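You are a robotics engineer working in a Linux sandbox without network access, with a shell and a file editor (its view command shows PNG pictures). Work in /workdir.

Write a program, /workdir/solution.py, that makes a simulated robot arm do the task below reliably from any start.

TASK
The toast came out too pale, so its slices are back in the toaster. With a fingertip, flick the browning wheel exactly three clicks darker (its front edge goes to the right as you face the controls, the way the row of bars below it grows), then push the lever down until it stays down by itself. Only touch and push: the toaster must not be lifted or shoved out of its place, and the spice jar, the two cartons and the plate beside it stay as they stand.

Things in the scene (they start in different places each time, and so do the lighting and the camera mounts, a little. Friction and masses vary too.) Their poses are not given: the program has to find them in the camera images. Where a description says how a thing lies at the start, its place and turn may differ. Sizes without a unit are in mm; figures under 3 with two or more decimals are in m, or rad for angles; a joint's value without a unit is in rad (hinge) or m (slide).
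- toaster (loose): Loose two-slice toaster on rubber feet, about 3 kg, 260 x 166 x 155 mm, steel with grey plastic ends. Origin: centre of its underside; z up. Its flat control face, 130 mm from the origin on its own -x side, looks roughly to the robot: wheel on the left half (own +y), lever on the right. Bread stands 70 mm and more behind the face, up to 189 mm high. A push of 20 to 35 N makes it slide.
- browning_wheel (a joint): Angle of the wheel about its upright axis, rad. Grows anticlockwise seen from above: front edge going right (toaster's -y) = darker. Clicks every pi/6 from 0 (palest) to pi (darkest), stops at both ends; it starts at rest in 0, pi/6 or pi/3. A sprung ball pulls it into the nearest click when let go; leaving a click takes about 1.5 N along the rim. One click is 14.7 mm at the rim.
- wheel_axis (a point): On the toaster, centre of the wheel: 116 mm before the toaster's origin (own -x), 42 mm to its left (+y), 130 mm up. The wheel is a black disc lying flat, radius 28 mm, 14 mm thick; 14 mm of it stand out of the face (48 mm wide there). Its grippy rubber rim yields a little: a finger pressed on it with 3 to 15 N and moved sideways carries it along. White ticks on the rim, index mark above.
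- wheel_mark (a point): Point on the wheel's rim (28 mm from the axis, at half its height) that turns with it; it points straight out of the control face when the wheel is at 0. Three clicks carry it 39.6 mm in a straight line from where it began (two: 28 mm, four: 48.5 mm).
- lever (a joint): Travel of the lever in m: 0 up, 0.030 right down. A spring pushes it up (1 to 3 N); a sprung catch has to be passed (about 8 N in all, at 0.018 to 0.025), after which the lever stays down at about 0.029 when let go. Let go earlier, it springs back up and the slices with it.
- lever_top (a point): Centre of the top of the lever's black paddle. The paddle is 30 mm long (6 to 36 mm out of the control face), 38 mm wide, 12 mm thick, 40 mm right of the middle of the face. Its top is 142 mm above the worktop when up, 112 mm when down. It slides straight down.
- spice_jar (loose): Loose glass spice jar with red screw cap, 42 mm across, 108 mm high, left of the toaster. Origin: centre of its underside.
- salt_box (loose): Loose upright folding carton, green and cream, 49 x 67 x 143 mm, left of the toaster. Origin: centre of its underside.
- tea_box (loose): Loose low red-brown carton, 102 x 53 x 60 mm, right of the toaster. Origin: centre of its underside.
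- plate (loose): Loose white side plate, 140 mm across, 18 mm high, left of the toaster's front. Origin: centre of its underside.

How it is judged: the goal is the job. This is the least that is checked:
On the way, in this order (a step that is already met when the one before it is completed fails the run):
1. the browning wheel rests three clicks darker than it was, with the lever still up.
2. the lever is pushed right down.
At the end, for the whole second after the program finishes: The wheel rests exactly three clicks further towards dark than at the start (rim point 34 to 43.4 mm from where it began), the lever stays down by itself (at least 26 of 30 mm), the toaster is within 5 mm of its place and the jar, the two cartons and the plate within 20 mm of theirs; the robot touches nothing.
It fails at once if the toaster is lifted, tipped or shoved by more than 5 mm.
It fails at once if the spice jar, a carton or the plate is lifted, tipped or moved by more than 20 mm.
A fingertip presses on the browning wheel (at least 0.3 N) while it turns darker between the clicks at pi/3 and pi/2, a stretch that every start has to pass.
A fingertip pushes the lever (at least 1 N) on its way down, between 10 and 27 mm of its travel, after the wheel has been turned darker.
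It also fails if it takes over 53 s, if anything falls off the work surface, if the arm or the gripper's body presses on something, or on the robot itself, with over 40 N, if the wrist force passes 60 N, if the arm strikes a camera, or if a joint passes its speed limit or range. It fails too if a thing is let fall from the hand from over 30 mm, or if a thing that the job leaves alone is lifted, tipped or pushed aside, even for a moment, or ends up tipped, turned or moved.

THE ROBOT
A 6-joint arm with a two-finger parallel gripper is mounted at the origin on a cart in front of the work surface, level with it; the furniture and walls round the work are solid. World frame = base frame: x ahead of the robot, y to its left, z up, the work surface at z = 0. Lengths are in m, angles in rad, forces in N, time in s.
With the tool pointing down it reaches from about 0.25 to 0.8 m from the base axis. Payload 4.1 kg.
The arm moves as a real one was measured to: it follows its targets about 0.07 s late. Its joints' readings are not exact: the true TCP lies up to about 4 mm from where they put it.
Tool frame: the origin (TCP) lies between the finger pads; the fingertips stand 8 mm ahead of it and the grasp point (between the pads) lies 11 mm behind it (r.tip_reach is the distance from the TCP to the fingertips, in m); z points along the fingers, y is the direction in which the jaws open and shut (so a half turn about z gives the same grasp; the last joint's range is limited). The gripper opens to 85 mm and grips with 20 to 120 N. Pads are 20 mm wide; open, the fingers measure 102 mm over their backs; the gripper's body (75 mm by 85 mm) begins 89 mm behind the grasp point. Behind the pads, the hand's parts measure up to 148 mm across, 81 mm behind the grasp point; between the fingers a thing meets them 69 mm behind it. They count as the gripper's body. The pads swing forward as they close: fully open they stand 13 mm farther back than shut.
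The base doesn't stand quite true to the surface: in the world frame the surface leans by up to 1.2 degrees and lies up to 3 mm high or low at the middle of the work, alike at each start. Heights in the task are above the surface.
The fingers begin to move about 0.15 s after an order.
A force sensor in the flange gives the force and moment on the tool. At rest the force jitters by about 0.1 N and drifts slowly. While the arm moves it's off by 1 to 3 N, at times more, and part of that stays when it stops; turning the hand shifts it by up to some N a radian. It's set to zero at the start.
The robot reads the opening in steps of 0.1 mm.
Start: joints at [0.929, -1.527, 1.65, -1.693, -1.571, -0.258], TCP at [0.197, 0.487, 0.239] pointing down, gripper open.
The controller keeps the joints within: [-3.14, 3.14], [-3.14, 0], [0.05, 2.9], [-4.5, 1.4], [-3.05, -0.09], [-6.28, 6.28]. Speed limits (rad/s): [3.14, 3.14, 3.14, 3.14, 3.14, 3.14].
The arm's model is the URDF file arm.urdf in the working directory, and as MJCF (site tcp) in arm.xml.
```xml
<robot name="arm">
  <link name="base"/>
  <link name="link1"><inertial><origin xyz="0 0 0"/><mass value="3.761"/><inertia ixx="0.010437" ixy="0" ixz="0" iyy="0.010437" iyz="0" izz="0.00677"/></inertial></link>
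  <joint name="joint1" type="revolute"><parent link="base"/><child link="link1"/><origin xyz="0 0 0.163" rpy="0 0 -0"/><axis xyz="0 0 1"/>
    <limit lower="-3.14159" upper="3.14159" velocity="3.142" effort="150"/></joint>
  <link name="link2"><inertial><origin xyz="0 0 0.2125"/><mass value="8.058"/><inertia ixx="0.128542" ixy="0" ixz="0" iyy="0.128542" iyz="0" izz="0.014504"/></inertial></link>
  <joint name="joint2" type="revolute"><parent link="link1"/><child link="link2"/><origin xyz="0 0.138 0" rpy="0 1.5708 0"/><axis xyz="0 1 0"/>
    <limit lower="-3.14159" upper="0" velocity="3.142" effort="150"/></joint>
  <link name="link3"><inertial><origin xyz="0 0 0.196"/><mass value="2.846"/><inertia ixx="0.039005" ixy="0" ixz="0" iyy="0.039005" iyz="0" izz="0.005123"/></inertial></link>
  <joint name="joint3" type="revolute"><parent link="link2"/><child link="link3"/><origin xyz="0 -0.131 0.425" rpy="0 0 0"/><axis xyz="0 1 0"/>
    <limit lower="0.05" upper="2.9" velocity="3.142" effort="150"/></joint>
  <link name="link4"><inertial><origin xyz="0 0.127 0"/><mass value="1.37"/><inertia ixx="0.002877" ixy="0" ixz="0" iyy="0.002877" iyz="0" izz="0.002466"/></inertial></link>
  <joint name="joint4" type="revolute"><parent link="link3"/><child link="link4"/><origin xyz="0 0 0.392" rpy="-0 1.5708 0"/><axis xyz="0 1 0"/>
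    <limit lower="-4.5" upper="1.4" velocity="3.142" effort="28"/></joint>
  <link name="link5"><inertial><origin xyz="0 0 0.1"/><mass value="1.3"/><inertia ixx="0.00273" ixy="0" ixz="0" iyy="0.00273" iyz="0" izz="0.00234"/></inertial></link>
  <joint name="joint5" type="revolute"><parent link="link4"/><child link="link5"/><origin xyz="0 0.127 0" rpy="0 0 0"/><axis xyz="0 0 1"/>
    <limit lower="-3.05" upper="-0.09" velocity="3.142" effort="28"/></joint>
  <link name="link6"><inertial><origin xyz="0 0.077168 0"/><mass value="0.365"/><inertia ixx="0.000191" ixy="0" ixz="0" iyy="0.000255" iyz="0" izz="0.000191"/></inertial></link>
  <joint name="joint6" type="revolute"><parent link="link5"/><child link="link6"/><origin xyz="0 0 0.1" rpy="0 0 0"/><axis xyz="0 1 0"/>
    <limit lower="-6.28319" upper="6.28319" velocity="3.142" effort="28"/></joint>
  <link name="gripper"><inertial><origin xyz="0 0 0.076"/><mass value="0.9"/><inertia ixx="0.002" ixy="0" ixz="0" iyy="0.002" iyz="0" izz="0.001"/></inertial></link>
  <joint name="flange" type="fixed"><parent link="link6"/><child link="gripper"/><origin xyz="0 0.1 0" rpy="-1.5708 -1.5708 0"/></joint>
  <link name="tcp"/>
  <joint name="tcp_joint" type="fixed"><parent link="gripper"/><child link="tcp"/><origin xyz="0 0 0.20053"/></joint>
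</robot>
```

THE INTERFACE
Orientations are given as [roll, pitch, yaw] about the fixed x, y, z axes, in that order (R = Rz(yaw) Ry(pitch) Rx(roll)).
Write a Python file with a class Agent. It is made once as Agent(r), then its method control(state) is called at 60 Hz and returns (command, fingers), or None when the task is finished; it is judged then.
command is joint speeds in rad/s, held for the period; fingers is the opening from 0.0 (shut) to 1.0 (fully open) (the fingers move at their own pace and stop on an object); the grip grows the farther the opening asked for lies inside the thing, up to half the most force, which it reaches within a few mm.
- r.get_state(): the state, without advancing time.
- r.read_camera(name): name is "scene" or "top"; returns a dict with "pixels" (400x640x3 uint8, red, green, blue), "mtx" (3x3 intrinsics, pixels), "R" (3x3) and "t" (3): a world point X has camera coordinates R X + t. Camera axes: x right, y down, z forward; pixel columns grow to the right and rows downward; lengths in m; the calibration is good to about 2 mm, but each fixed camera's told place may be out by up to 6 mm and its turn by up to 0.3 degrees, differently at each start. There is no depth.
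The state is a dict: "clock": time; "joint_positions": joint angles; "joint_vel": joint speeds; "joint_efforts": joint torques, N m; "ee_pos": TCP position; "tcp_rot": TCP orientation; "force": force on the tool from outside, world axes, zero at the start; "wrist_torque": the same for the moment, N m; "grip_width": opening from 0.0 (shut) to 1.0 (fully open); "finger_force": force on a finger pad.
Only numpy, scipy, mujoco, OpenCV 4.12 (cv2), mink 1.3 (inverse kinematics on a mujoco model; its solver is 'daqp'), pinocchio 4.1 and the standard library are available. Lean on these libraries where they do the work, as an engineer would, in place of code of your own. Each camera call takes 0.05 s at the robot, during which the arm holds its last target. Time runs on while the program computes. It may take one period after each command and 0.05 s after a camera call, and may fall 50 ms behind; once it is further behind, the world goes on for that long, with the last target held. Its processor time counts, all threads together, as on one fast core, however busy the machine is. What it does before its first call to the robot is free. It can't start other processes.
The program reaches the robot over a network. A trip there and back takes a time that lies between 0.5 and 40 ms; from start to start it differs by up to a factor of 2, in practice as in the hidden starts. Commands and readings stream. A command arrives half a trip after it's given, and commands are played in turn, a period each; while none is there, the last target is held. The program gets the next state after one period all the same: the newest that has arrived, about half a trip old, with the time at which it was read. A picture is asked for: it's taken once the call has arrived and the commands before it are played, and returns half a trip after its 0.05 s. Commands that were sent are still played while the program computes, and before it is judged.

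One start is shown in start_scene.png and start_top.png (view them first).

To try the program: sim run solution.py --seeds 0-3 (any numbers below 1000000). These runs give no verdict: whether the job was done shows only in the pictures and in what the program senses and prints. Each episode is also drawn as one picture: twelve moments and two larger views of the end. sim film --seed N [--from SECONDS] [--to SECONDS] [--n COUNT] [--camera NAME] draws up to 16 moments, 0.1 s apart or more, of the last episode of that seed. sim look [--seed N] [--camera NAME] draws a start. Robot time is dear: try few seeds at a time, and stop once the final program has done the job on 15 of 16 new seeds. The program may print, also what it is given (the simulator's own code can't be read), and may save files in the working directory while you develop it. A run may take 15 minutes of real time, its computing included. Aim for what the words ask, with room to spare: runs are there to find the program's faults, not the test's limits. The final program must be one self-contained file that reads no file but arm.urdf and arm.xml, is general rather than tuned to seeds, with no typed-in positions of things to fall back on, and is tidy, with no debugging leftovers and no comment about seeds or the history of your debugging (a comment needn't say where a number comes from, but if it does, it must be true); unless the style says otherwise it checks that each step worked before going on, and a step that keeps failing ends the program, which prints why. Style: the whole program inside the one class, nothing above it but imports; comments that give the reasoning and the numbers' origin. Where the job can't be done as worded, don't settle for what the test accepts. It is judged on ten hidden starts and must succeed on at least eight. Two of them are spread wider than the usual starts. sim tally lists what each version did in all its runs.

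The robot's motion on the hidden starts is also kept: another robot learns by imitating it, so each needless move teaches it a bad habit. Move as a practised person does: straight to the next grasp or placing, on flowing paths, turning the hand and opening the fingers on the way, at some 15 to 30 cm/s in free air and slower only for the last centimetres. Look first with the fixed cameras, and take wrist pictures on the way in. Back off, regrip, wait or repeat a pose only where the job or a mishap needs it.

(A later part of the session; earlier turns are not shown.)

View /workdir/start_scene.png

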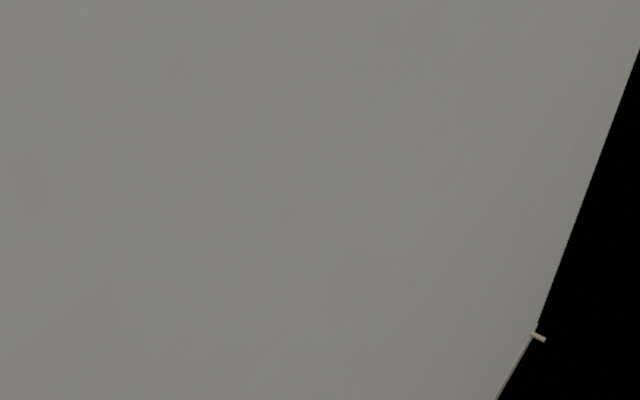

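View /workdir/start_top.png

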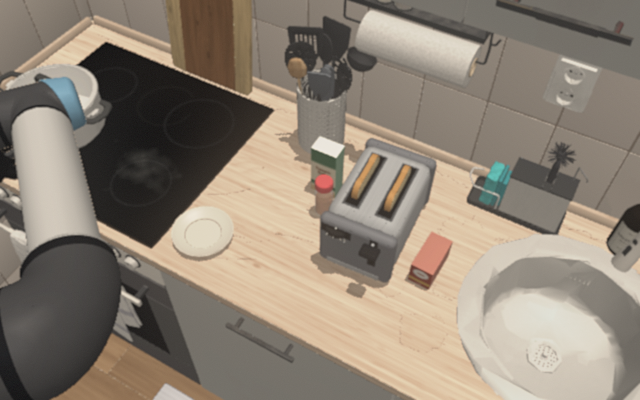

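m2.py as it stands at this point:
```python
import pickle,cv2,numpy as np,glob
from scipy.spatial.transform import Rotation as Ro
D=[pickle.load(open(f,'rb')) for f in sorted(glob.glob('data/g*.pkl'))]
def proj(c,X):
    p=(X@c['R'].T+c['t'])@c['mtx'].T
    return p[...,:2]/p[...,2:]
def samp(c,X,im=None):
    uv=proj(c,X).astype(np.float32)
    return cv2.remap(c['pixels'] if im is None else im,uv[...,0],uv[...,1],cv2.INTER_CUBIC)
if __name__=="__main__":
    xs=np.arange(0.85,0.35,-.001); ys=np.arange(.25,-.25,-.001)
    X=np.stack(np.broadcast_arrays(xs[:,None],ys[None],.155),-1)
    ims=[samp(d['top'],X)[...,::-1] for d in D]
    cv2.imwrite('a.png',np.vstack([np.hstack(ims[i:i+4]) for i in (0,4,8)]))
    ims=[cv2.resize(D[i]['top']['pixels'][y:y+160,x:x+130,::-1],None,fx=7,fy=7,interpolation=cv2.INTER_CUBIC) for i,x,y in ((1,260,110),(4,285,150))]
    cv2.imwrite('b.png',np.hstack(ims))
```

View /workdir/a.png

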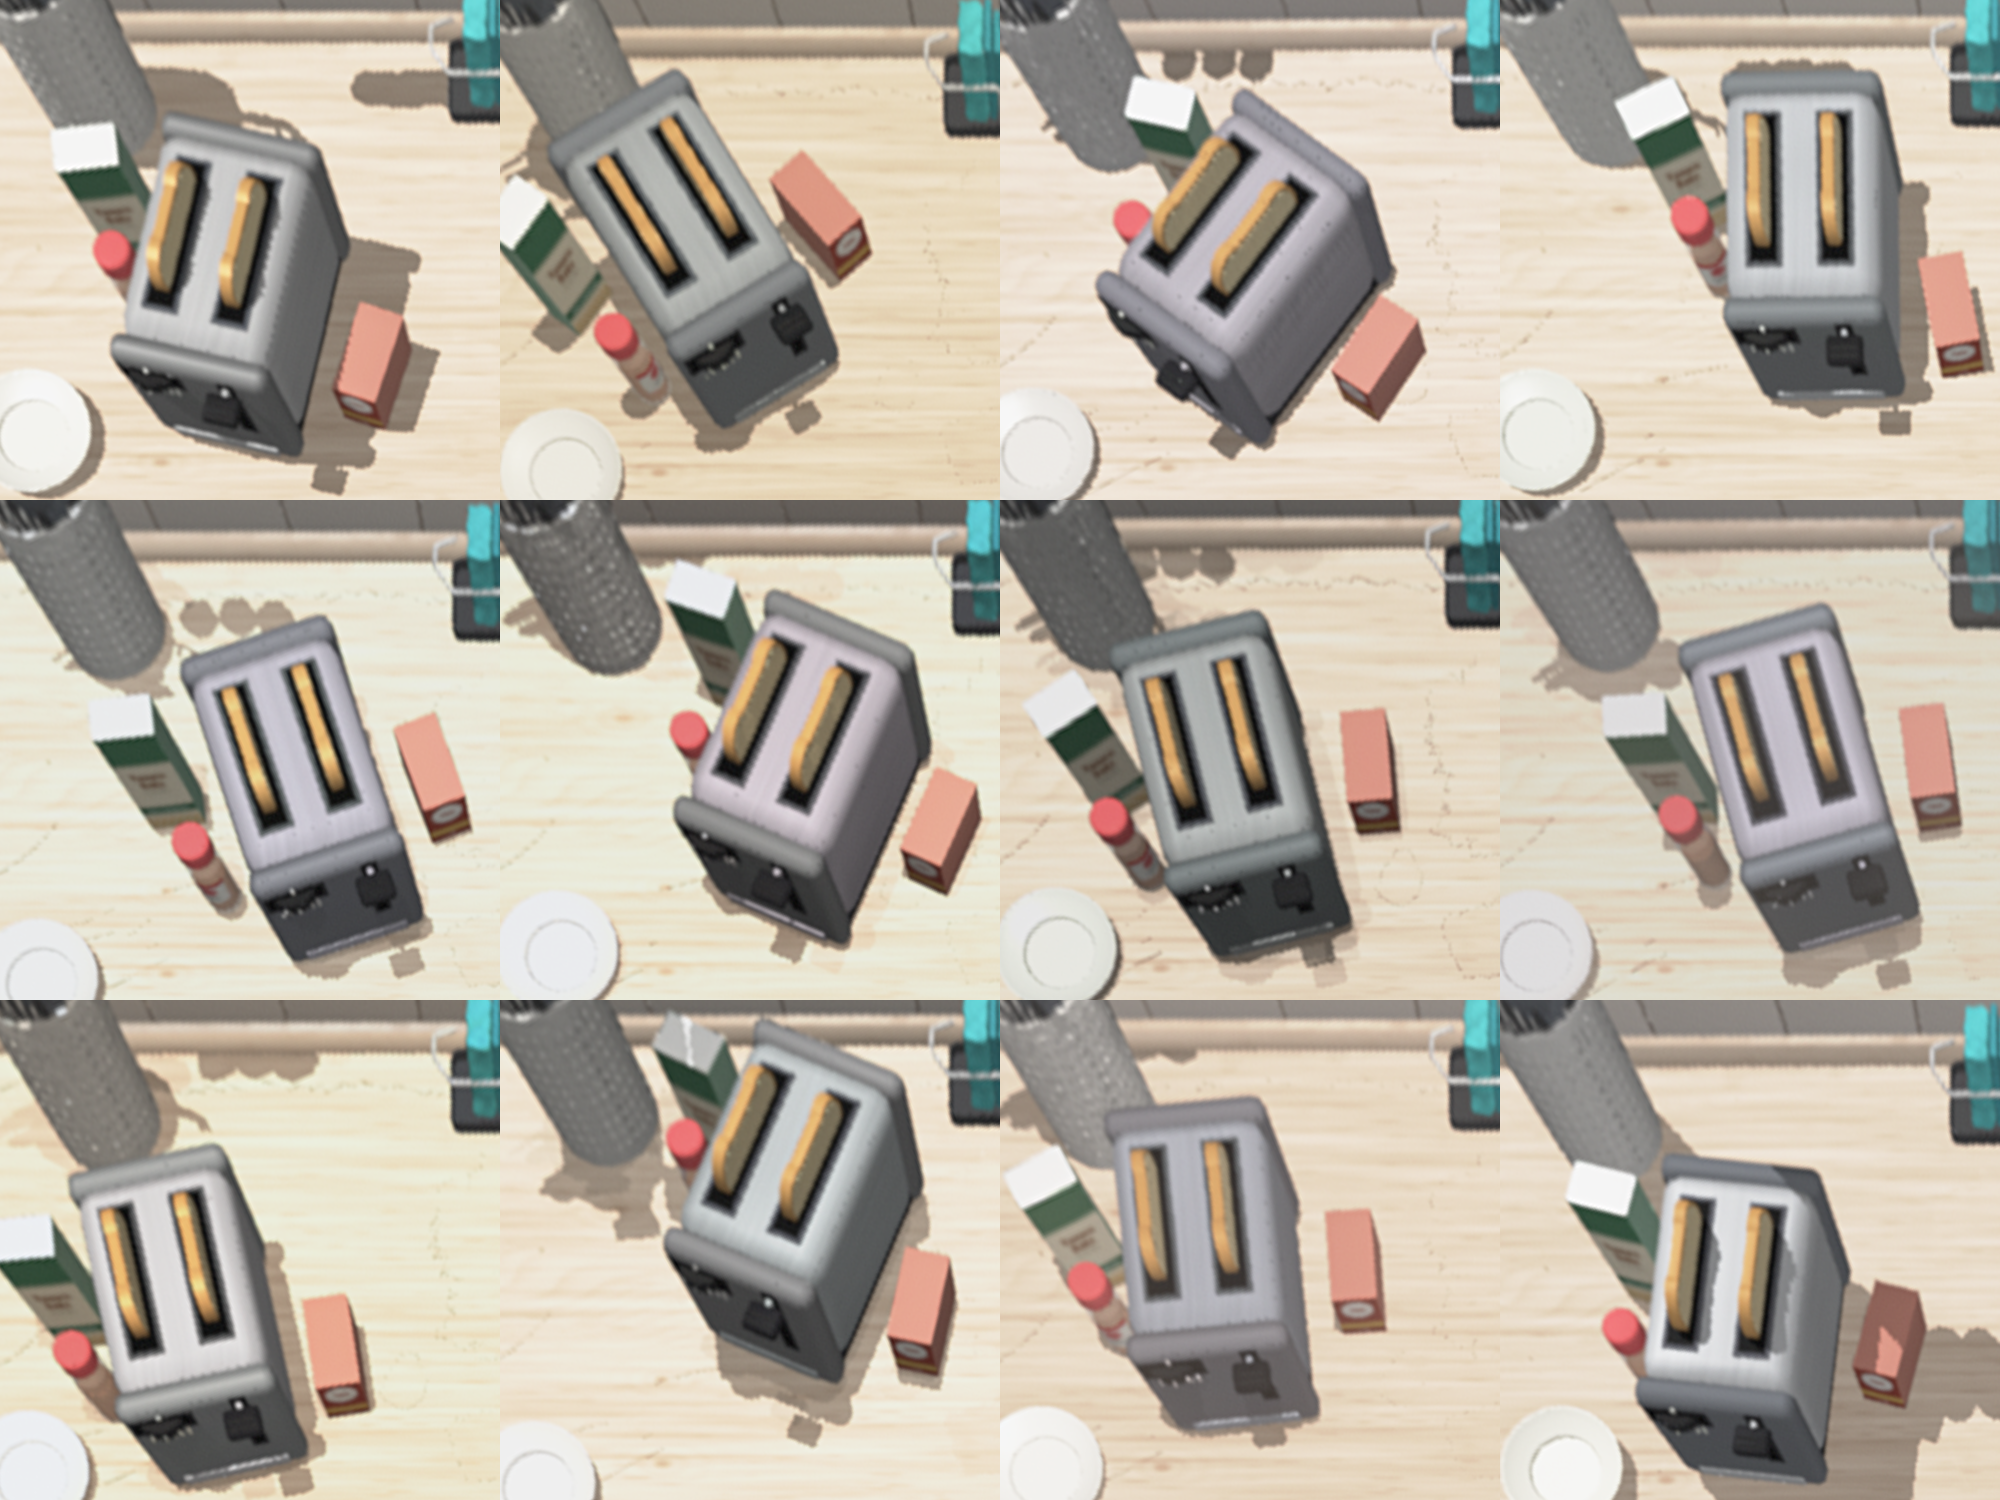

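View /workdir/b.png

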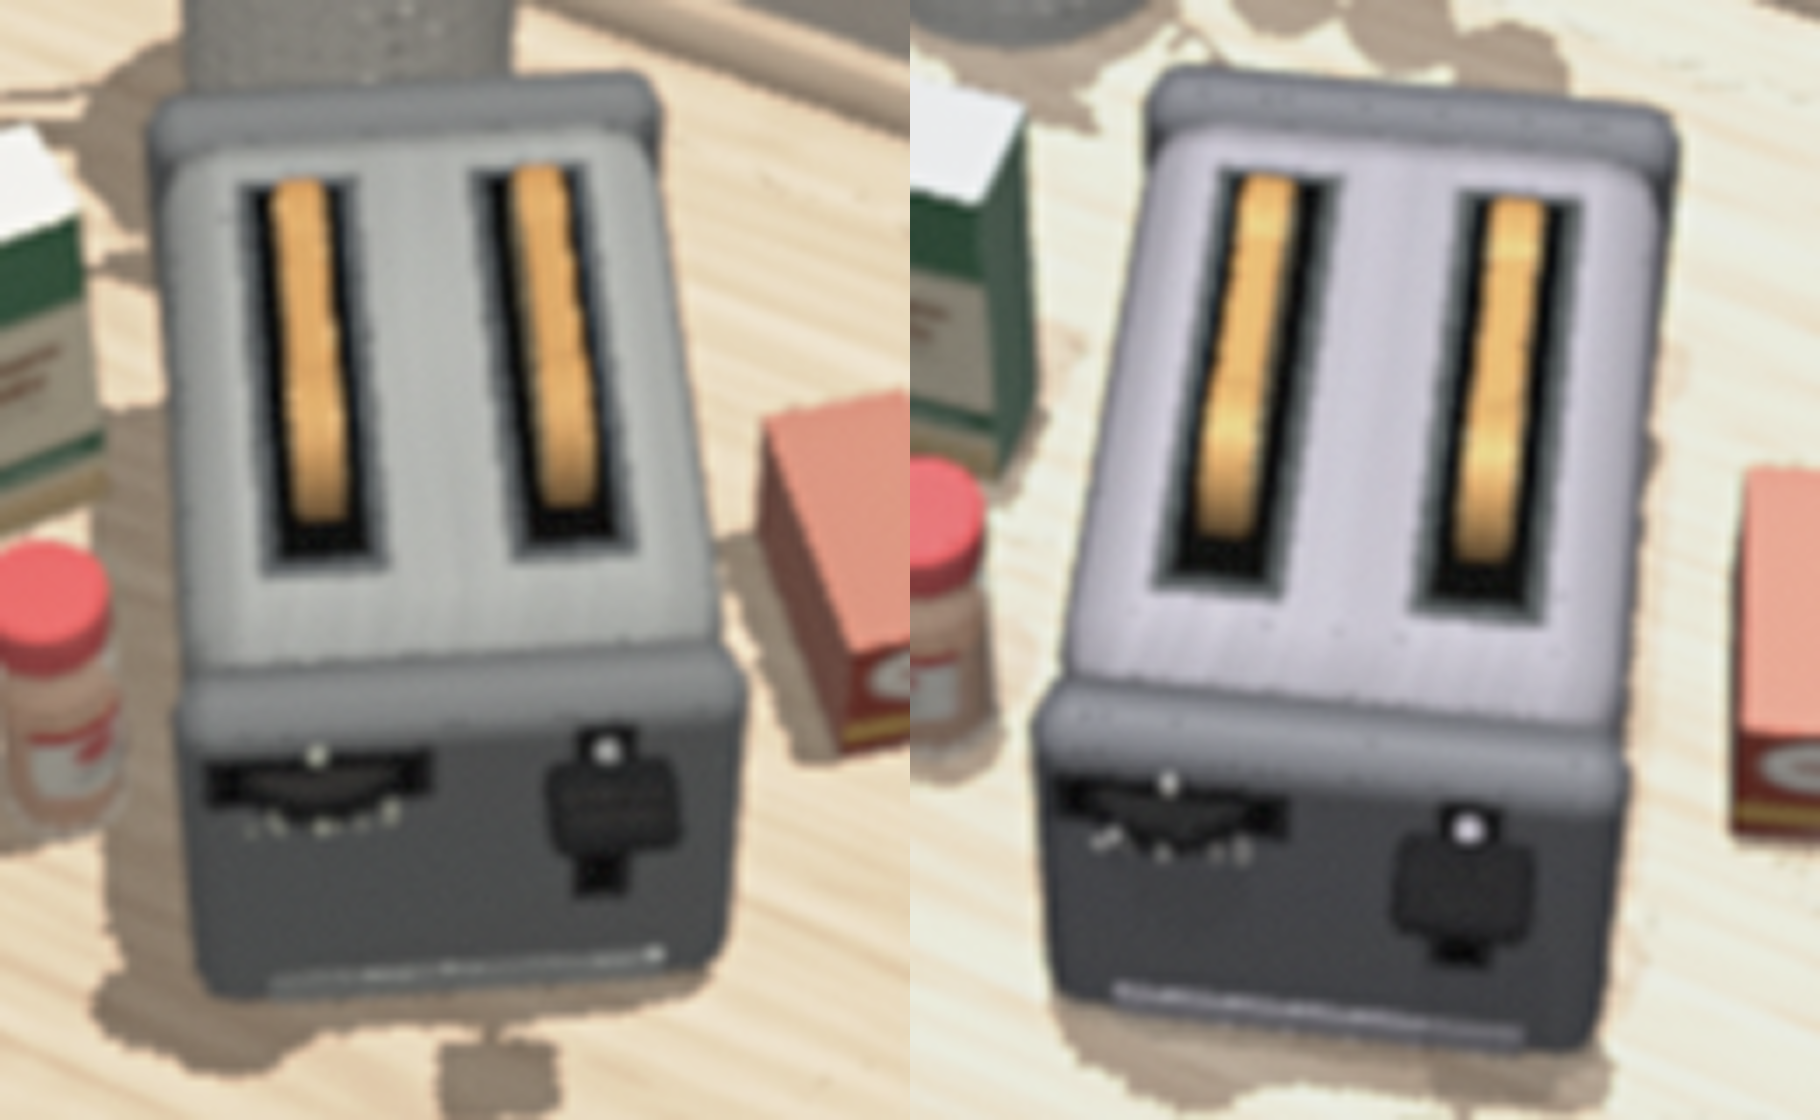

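```bash
cd /workdir; cat > v.py <<'E'
from m2 import *
import time
from scipy.optimize import minimize
from scipy.ndimage import map_coordinates
ZT=.152
def world(p,P):
    c,s=np.cos(p[2]),np.sin(p[2])
    return P@np.array([[c,s,0],[-s,c,0],[0,0,1]])+[p[0],p[1],0]
def coarse(c):
    st=.003
    xs=np.arange(.25,.95,st); ys=np.arange(-.45,.45,st)
    X=np.stack(np.broadcast_arrays(xs[:,None],ys[None],ZT),-1)
    rgb=samp(c,X).astype(np.float32)
    f=np.maximum(rgb[...,2]-np.maximum(rgb[...,0]-rgb[...,2],0),0)
    g=np.arange(-36,37)*st
    best=[]
    for yaw in np.radians(np.arange(-60,61,4)):
        u=g[:,None]*np.cos(yaw)+g[None]*np.sin(yaw); v=-g[:,None]*np.sin(yaw)+g[None]*np.cos(yaw)
        m=(abs(u)<.092)&(abs(v)<.066); sl=(abs(u)<.075)&(abs(abs(v)-.036)<.018)
        r=np.nan_to_num(cv2.matchTemplate(f,(~sl).astype(np.float32),cv2.TM_CCOEFF_NORMED,mask=m.astype(np.float32)),posinf=0,neginf=0)
        i,j=np.unravel_index(r.argmax(),r.shape)
        r2=r.copy(); r2[max(i-50,0):i+50,max(j-50,0):j+50]=0
        best.append((r[i,j],xs[i+36],ys[j+36],yaw,r2.max()))
    return max(best),max(b[4] for b in best)
def edges(L=.075,a=.018,b=.054):
    P=[];N=[]
    for s in (1,-1):
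        for x in np.linspace(-L+.004,L-.004,30):
            P+=[(x,s*a,ZT),(x,s*b,ZT)];N+=[(0,-s,0),(0,s,0)]
        for y in np.linspace(a+.003,b-.003,12):
            P+=[(-L,s*y,ZT),(L,s*y,ZT)];N+=[(-1,0,0),(1,0,0)]
    return np.array(P),np.array(N)
def fine(c,p):
    im=c['pixels'][...,2].astype(float)
    def cost(q):
        P,N=edges(*q[3:6])
        def at(Q):
            uv=proj(c,world(q,Q)); return map_coordinates(im,uv.T[::-1],order=1)
        return -np.mean(at(P+.002*N)-at(P-.002*N))
    q0=np.r_[p,.075,.018,.054]
    r=minimize(cost,q0,method='Nelder-Mead',options=dict(initial_simplex=np.vstack([q0,q0+np.diag([.003,.003,.03,.002,.002,.002])]),xatol=1e-5,fatol=1e-2))
    return r.x,r.fun
if __name__=="__main__":
    T=[];F=[];PS=[]
    for d in D:
        c=d['top'];t=time.time();b,s=coarse(c);t=time.time()-t
        q,f=fine(c,b[1:4]);print(np.round(b[:4],3),round(s,2),np.round(q,4),round(f),round(t,2));PS.append(q[:3])
        X=np.stack(np.broadcast_arrays(np.arange(.16,-.24,-.001)[:,None],np.arange(.12,-.12,-.001)[None],ZT),-1)
        T.append(samp(c,world(q,X))[...,::-1])
        X=np.stack(np.broadcast_arrays(-.13,np.arange(.1,-.1,-.0005)[None],np.arange(.18,-.02,-.0005)[:,None]),-1)
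        F.append(samp(c,world(q,X))[...,::-1])
    np.save('ps',PS)
    cv2.imwrite('a.png',cv2.resize(np.mean(T,0),None,fx=3,fy=3))
    cv2.imwrite('b.png',np.vstack([np.hstack(F[i:i+4]) for i in (0,4,8)])*1.7)
E
python3 v.py
```

View /workdir/a.png

View /workdir/b.png

```text
[ 0.868  0.61   0.042 -0.209] 0.45 [ 0.6094  0.0406 -0.218   0.0779  0.0161  0.0566] -58 1.11
[0.907 0.649 0.081 0.559] 0.4 [0.649  0.0818 0.5524 0.0746 0.0204 0.0523] -58 1.25
[ 0.727  0.631  0.027 -0.628] 0.44 [ 0.6275  0.0234 -0.6411  0.0778  0.018   0.0541] -55 1.31
[ 0.902  0.664 -0.048  0.   ] 0.41 [ 0.6643 -0.048   0.0173  0.0775  0.0179  0.0545] -78 1.22
[ 0.915  0.607 -0.036  0.349] 0.4 [ 0.6053 -0.0362  0.318   0.0768  0.0178  0.0537] -81 1.14
[ 0.859  0.631 -0.036 -0.349] 0.4 [ 0.6289 -0.0375 -0.3938  0.0771  0.0162  0.0552] -63 1.15
[0.899 0.61  0.039 0.209] 0.41 [0.6105 0.0399 0.2478 0.0781 0.018  0.0544] -67 1.09
[ 0.925  0.616 -0.033  0.279] 0.4 [ 0.6164 -0.032   0.2756  0.0779  0.0177  0.0544] -76 1.27
[0.925 0.58  0.087 0.209] 0.42 [0.5792 0.0855 0.2143 0.0775 0.0179 0.0544] -93 1.21
[ 0.841  0.7   -0.024 -0.349] 0.42 [ 0.7005 -0.0265 -0.3933  0.0775  0.015   0.0569] -61 0.93
[0.894 0.634 0.06  0.07 ] 0.44 [0.6328 0.0606 0.1042 0.0776 0.0178 0.0544] -58 1.07
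[ 0.873  0.574  0.027 -0.07 ] 0.43 [ 0.5748  0.0277 -0.1108  0.0772  0.0176  0.0548] -72 1.3
[ WARN:0@17.063] global loadsave.cpp:1063 imwrite_ Unsupported depth image for selected encoder is fallbacked to CV_8U.
```

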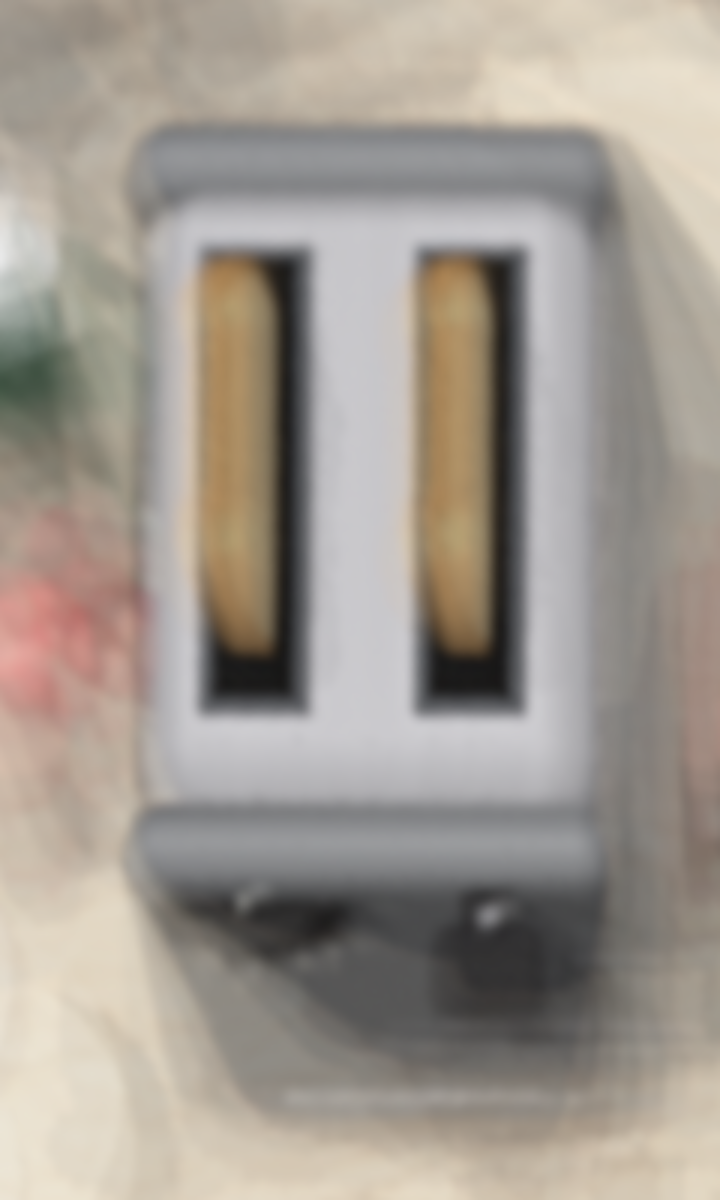

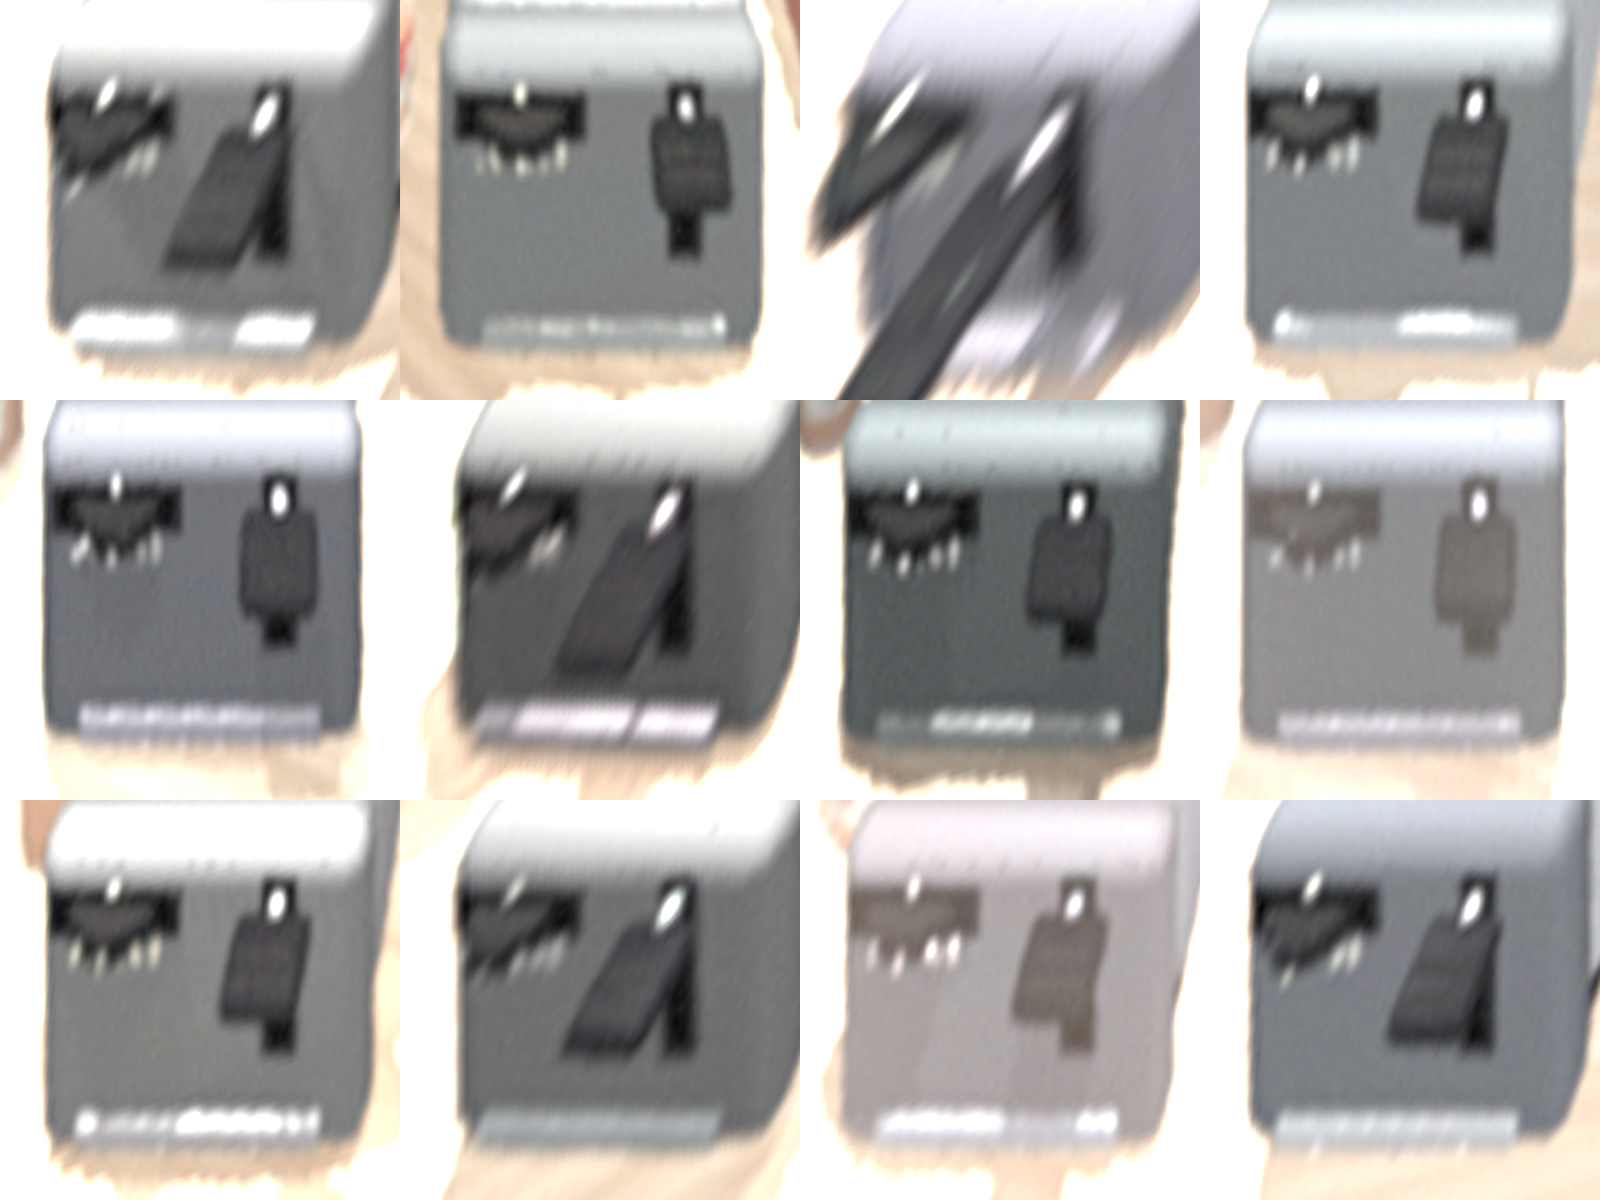

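```bash
cd /workdir; cat > exp.py <<'E'
import numpy as np, cv2, mujoco, pickle, os, time
from scipy.optimize import minimize
from scipy.ndimage import map_coordinates
from scipy.spatial.transform import Rotation, Slerp
class Agent:
    DT=1/60; ZT=.156; L,A,B=.0776,.0179,.0544
    def __init__(s,r):
        s.r=r; s.m=mujoco.MjModel.from_xml_path('arm.xml'); s.d=mujoco.MjData(s.m)
        s.job=s.run(); s.log=[]; s.grip=1.; s.ph='x'; s.info={}
    def control(s,st):
        s.st=st
        v=next(s.job,None)
        if v is None:
            n=len(os.listdir('data')); pickle.dump((s.log,s.info),open('data/e%02d.pkl'%n,'wb')); print('saved',n); return None
        s.log.append((s.ph,st,s.p.copy()))
        return v,s.grip
    def fk(s,q):
        s.d.qpos[:]=q; mujoco.mj_kinematics(s.m,s.d); mujoco.mj_comPos(s.m,s.d)
        return s.d.site_xpos[0].copy(), s.d.site_xmat[0].reshape(3,3).copy()
    def step(s,p,R):
        q=s.q.copy(); J=np.zeros((6,6))
        for _ in range(2):
            a,Ra=s.fk(q); mujoco.mj_jacSite(s.m,s.d,J[:3],J[3:],0)
            q+=np.linalg.solve(J,np.r_[p-a,Rotation.from_matrix(R@Ra.T).as_rotvec()])
        v=(q-s.q)/s.DT; s.q=q; s.p=np.array(p); s.R=R
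        return v
    def proj(s,c,X):
        p=(X@c['R'].T+c['t'])@c['mtx'].T
        return p[...,:2]/p[...,2:]
    def world(s,p,P):
        c,n=np.cos(p[2]),np.sin(p[2])
        return P@np.array([[c,n,0],[-n,c,0],[0,0,1]])+[p[0],p[1],0]
    def locate(s,c):
        st=.005
        xs=np.arange(.25,.95,st); ys=np.arange(-.45,.45,st)
        X=np.stack(np.broadcast_arrays(xs[:,None],ys[None],s.ZT),-1)
        rgb=c['pixels'].astype(np.float32)
        im=np.maximum(rgb[...,2]-np.maximum(rgb[...,0]-rgb[...,2],0),0)
        f=cv2.remap(cv2.GaussianBlur(im,(0,0),1),s.proj(c,X).astype(np.float32),None,cv2.INTER_LINEAR)
        g=np.arange(-22,23)*st; best=[]
        for yaw in np.radians(np.arange(-60,61,6)):
            u=g[:,None]*np.cos(yaw)+g[None]*np.sin(yaw); v=-g[:,None]*np.sin(yaw)+g[None]*np.cos(yaw)
            m=(abs(u)<.092)&(abs(v)<.066); sl=(abs(u)<s.L)&(abs(v)>s.A)&(abs(v)<s.B)
            r=np.nan_to_num(cv2.matchTemplate(f,(~sl).astype(np.float32),cv2.TM_CCOEFF_NORMED,mask=m.astype(np.float32)),posinf=0,neginf=0)
            i,j=np.unravel_index(r.argmax(),r.shape); best.append((r[i,j],xs[i+22],ys[j+22],yaw))
        b=max(best); p=np.array(b[1:])
        P=[];N=[]
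        for k in (1,-1):
            for x in np.linspace(-s.L+.004,s.L-.004,30):
                P+=[(x,k*s.A,s.ZT),(x,k*s.B,s.ZT)];N+=[(0,-k,0),(0,k,0)]
            for y in np.linspace(s.A+.003,s.B-.003,12):
                P+=[(-s.L,k*y,s.ZT),(s.L,k*y,s.ZT)];N+=[(-1,0,0),(1,0,0)]
        P=np.array(P);N=np.array(N)
        eye=Rotation.from_euler('z',-p[2]).apply(-c['R'].T@c['t']-[p[0],p[1],0])
        ray=(eye-P)/(eye-P)[:,2:]
        Q=P+np.linspace(0,.189-s.ZT,12)[:,None,None]*ray
        seen=~((abs(Q[...,0])<.063)&(abs(abs(Q[...,1])-.036)<.011)).any(0)
        P=P[seen];N=N[seen]; im=rgb[...,2]
        for w in (.004,.002):
            S=np.vstack([P+w*N,P-w*N])
            def cost(q):
                a=map_coordinates(im,s.proj(c,s.world(q,S)).T[::-1],order=1).reshape(2,-1)
                return np.mean(a[1]-a[0])
            r=minimize(cost,p,method='Nelder-Mead',options=dict(initial_simplex=np.vstack([p,p+np.diag([w,w,10*w])]),xatol=1e-4,fatol=.1)); p=r.x
        return p,b[0],r.fun
    def move(s,p,R,T):
        p0=s.p.copy(); sl=Slerp([0,1],Rotation.from_matrix([s.R,R])); n=int(T*60)
        for i in range(1,n+1):
            u=i/n; u=u**3*(10-15*u+6*u*u); yield s.step(p0+u*(p-p0),sl(min(u,1)).as_matrix())
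    def hold(s,T):
        for _ in range(int(T*60)): yield s.step(s.p,s.R)
    def snap(s,k): s.info[k]=s.r.read_camera('top')
    def run(s):
        s.q=np.array(s.st['joint_positions']); s.p,s.R=s.fk(s.q)
        s.snap('c0'); t=time.process_time(); pose,sc,f=s.locate(s.info['c0']); print(pose,sc,f,time.process_time()-t)
        T=Rotation.from_euler('z',pose[2]).as_matrix(); O=np.r_[pose[:2],0]
        R=T@Rotation.from_euler('xy',[np.pi,-np.radians(12)]).as_matrix()
        off=R@[.010,0,.008]
        s.info.update(T=T,O=O,off=off)
        W=lambda x,y,z:O+T@[x,y,z]-off
        s.grip=.1
        yield from s.move(W(-.2,.064,.2),R,2.2)
        yield from s.move(W(-.162,.064,.125),R,1)
        yield from s.hold(.4); s.snap('c1')
        f0=s.st['force'].copy(); F=lambda:T.T@(s.st['force']-f0)
        s.ph='app'
        for i in range(200):
            if F()[0]<-3: break
            yield s.step(s.p+T@[.012,0,0]*s.DT,R)
        s.ph='press'
        for i in range(60):
            yield s.step(s.p+T@[.0005*(7+F()[0]),0,0]*s.DT,R)
        s.ph='stroke'
        for i in range(260):
            if np.linalg.norm(F())>16: break
            yield s.step(s.p+T@[.0009*(7+F()[0]),-.01,0]*s.DT,R)
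        s.ph='rel'
        yield from s.hold(.3)
        yield from s.move(s.p+T@[-.012,0,0],R,.6)
        s.ph='x'
        yield from s.move(W(-.155,.02,.165),R,.6)
        yield from s.move(W(-.143,-.04,.162),R,.7)
        yield from s.hold(.3); s.snap('c2')
        f0=s.st['force'].copy(); s.ph='lever'
        for i in range(240):
            if F()[2]>14: break
            yield s.step(s.p+[0,0,-.015*s.DT],R)
        s.ph='up'
        yield from s.move(s.p+[0,0,.05],R,1.5)
        yield from s.move(s.p+T@[-.05,.15,.05],R,1); yield from s.hold(.2); s.snap('c3')
E
sim run exp.py --seeds 4
```

```text
seed 4: ran (21.03 s, 0.29 s of it while the program computed)
  peaks (forces smoothed over 0.04 s; joint_speed as a share of its limit): {'wrist_N': 13.77, 'joint_speed': 0.52}
  printed:
    [ 0.60316151 -0.03722391  0.31783581] 0.89026576 -79.3779296875 0.5452477649999999
    saved 12
seed 4 drawn, picture: /workdir/pics/film_13_4.png
1 run
```

View /workdir/pics/film_13_4.png

```bash
cd /workdir; python3 -c "import matplotlib; print(matplotlib.__version__)"; cat > pl.py <<'E'
import pickle,sys,numpy as np,cv2
def plot(series,fn,W=1500,H=260):
    out=[]
    for name,x,ys in series:
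        im=np.full((H,W,3),255,np.uint8); ys=np.atleast_2d(ys); lo,hi=np.nanmin(ys),np.nanmax(ys); hi+=1e-9
        X=lambda v:(60+(v-x.min())/(np.ptp(x)+1e-9)*(W-70)); Y=lambda v:H-20-(v-lo)/(hi-lo)*(H-40)
        def ticks(a,b,n):
            r=(b-a)/n; e=10**np.floor(np.log10(r)); s=min(k*e for k in(1,2,5,10) if k*e>=r); return np.arange(np.ceil(a/s)*s,b,s)
        for v in ticks(lo,hi,8): cv2.line(im,(60,int(Y(v))),(W,int(Y(v))),(220,)*3); cv2.putText(im,'%.4g'%round(v,6),(2,int(Y(v))),0,.4,(0,0,0))
        for v in ticks(x.min(),x.max(),20): cv2.line(im,(int(X(v)),0),(int(X(v)),H-20),(220,)*3); cv2.putText(im,'%.4g'%round(v,6),(int(X(v)),H-5),0,.4,(0,0,0))
        for y,c in zip(ys,[(0,0,255),(0,150,0),(255,0,0),(0,0,0),(200,0,200)]): cv2.polylines(im,[np.c_[X(x),Y(y)].astype(np.int32)],False,c,1,cv2.LINE_AA)
        cv2.putText(im,name,(70,14),0,.5,(0,0,0)); out.append(im)
    cv2.imwrite(fn,np.vstack(out))
def load(n):
    log,I=pickle.load(open('data/e%02d.pkl'%n,'rb')); T=I['T']
    ph=np.array([l[0] for l in log]); g=lambda k:np.array([l[1][k] for l in log])
    return I,ph,g('clock'),(g('ee_pos')+I['off']-I['O'])@T*1e3,(np.array([l[2] for l in log])+I['off']-I['O'])@T*1e3,g('force')@T,g('wrist_torque')@T,g
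if __name__=="__main__":
    I,ph,t,P,C,F,M,g=load(int(sys.argv[1])); k=np.isin(ph,['app','press','stroke','rel']); l=np.isin(ph,['lever','up'])
    plot([('F all',t,F.T),('F',t[k],F[k].T),('M',t[k],M[k].T),('x',t[k],[P[k,0],C[k,0]]),('y',t[k],[P[k,1],C[k,1]]),('F lever vs z',P[l,2],F[l].T)],'a.png')
    cv2.imwrite('b.png',np.hstack([cv2.resize(I[c]['pixels'][130:330,240:420,::-1],None,fx=3.5,fy=3.5,interpolation=cv2.INTER_CUBIC) for c in('c1','c2','c3') if c in I]))
    print(g('grip_width')[k][::30]*85, np.diff(t[k])[:30])
E
python3 pl.py 12
```

View /workdir/a.png

View /workdir/b.png

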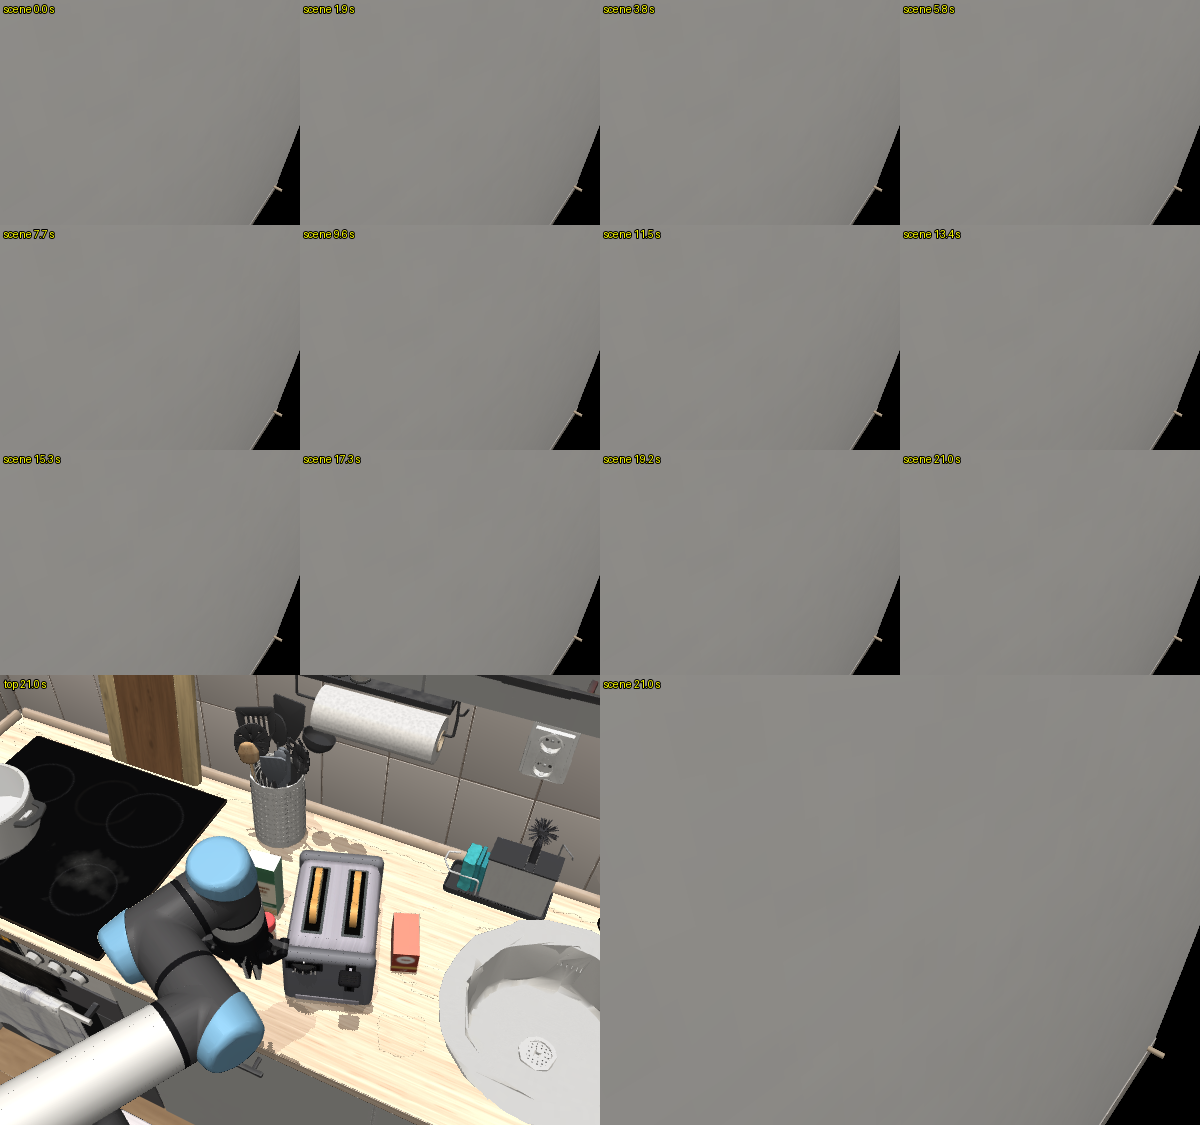

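```text
[8.46516393 8.46516393 8.46516393 8.46516393 8.46516393 8.46516393
 8.46516393 8.46516393 8.46516393 8.46516393 8.46516393 8.46516393
 8.46516393 8.46516393 8.46516393 8.46516393 8.46516393 8.46516393] [0.075  0.0166 0.0167 0.0167 0.0166 0.0167 0.0167 0.0166 0.0167 0.0167
 0.0166 0.0167 0.0167 0.0166 0.0167 0.0167 0.0166 0.0167 0.0167 0.0166
 0.0167 0.0167 0.0166 0.0167 0.0167 0.0166 0.0167 0.0167 0.0166 0.0167]
Traceback (most recent call last):
  File "<string>", line 1, in <module>
    import matplotlib; print(matplotlib.__version__)
    ^^^^^^^^^^^^^^^^^
ModuleNotFoundError: No module named 'matplotlib'
```

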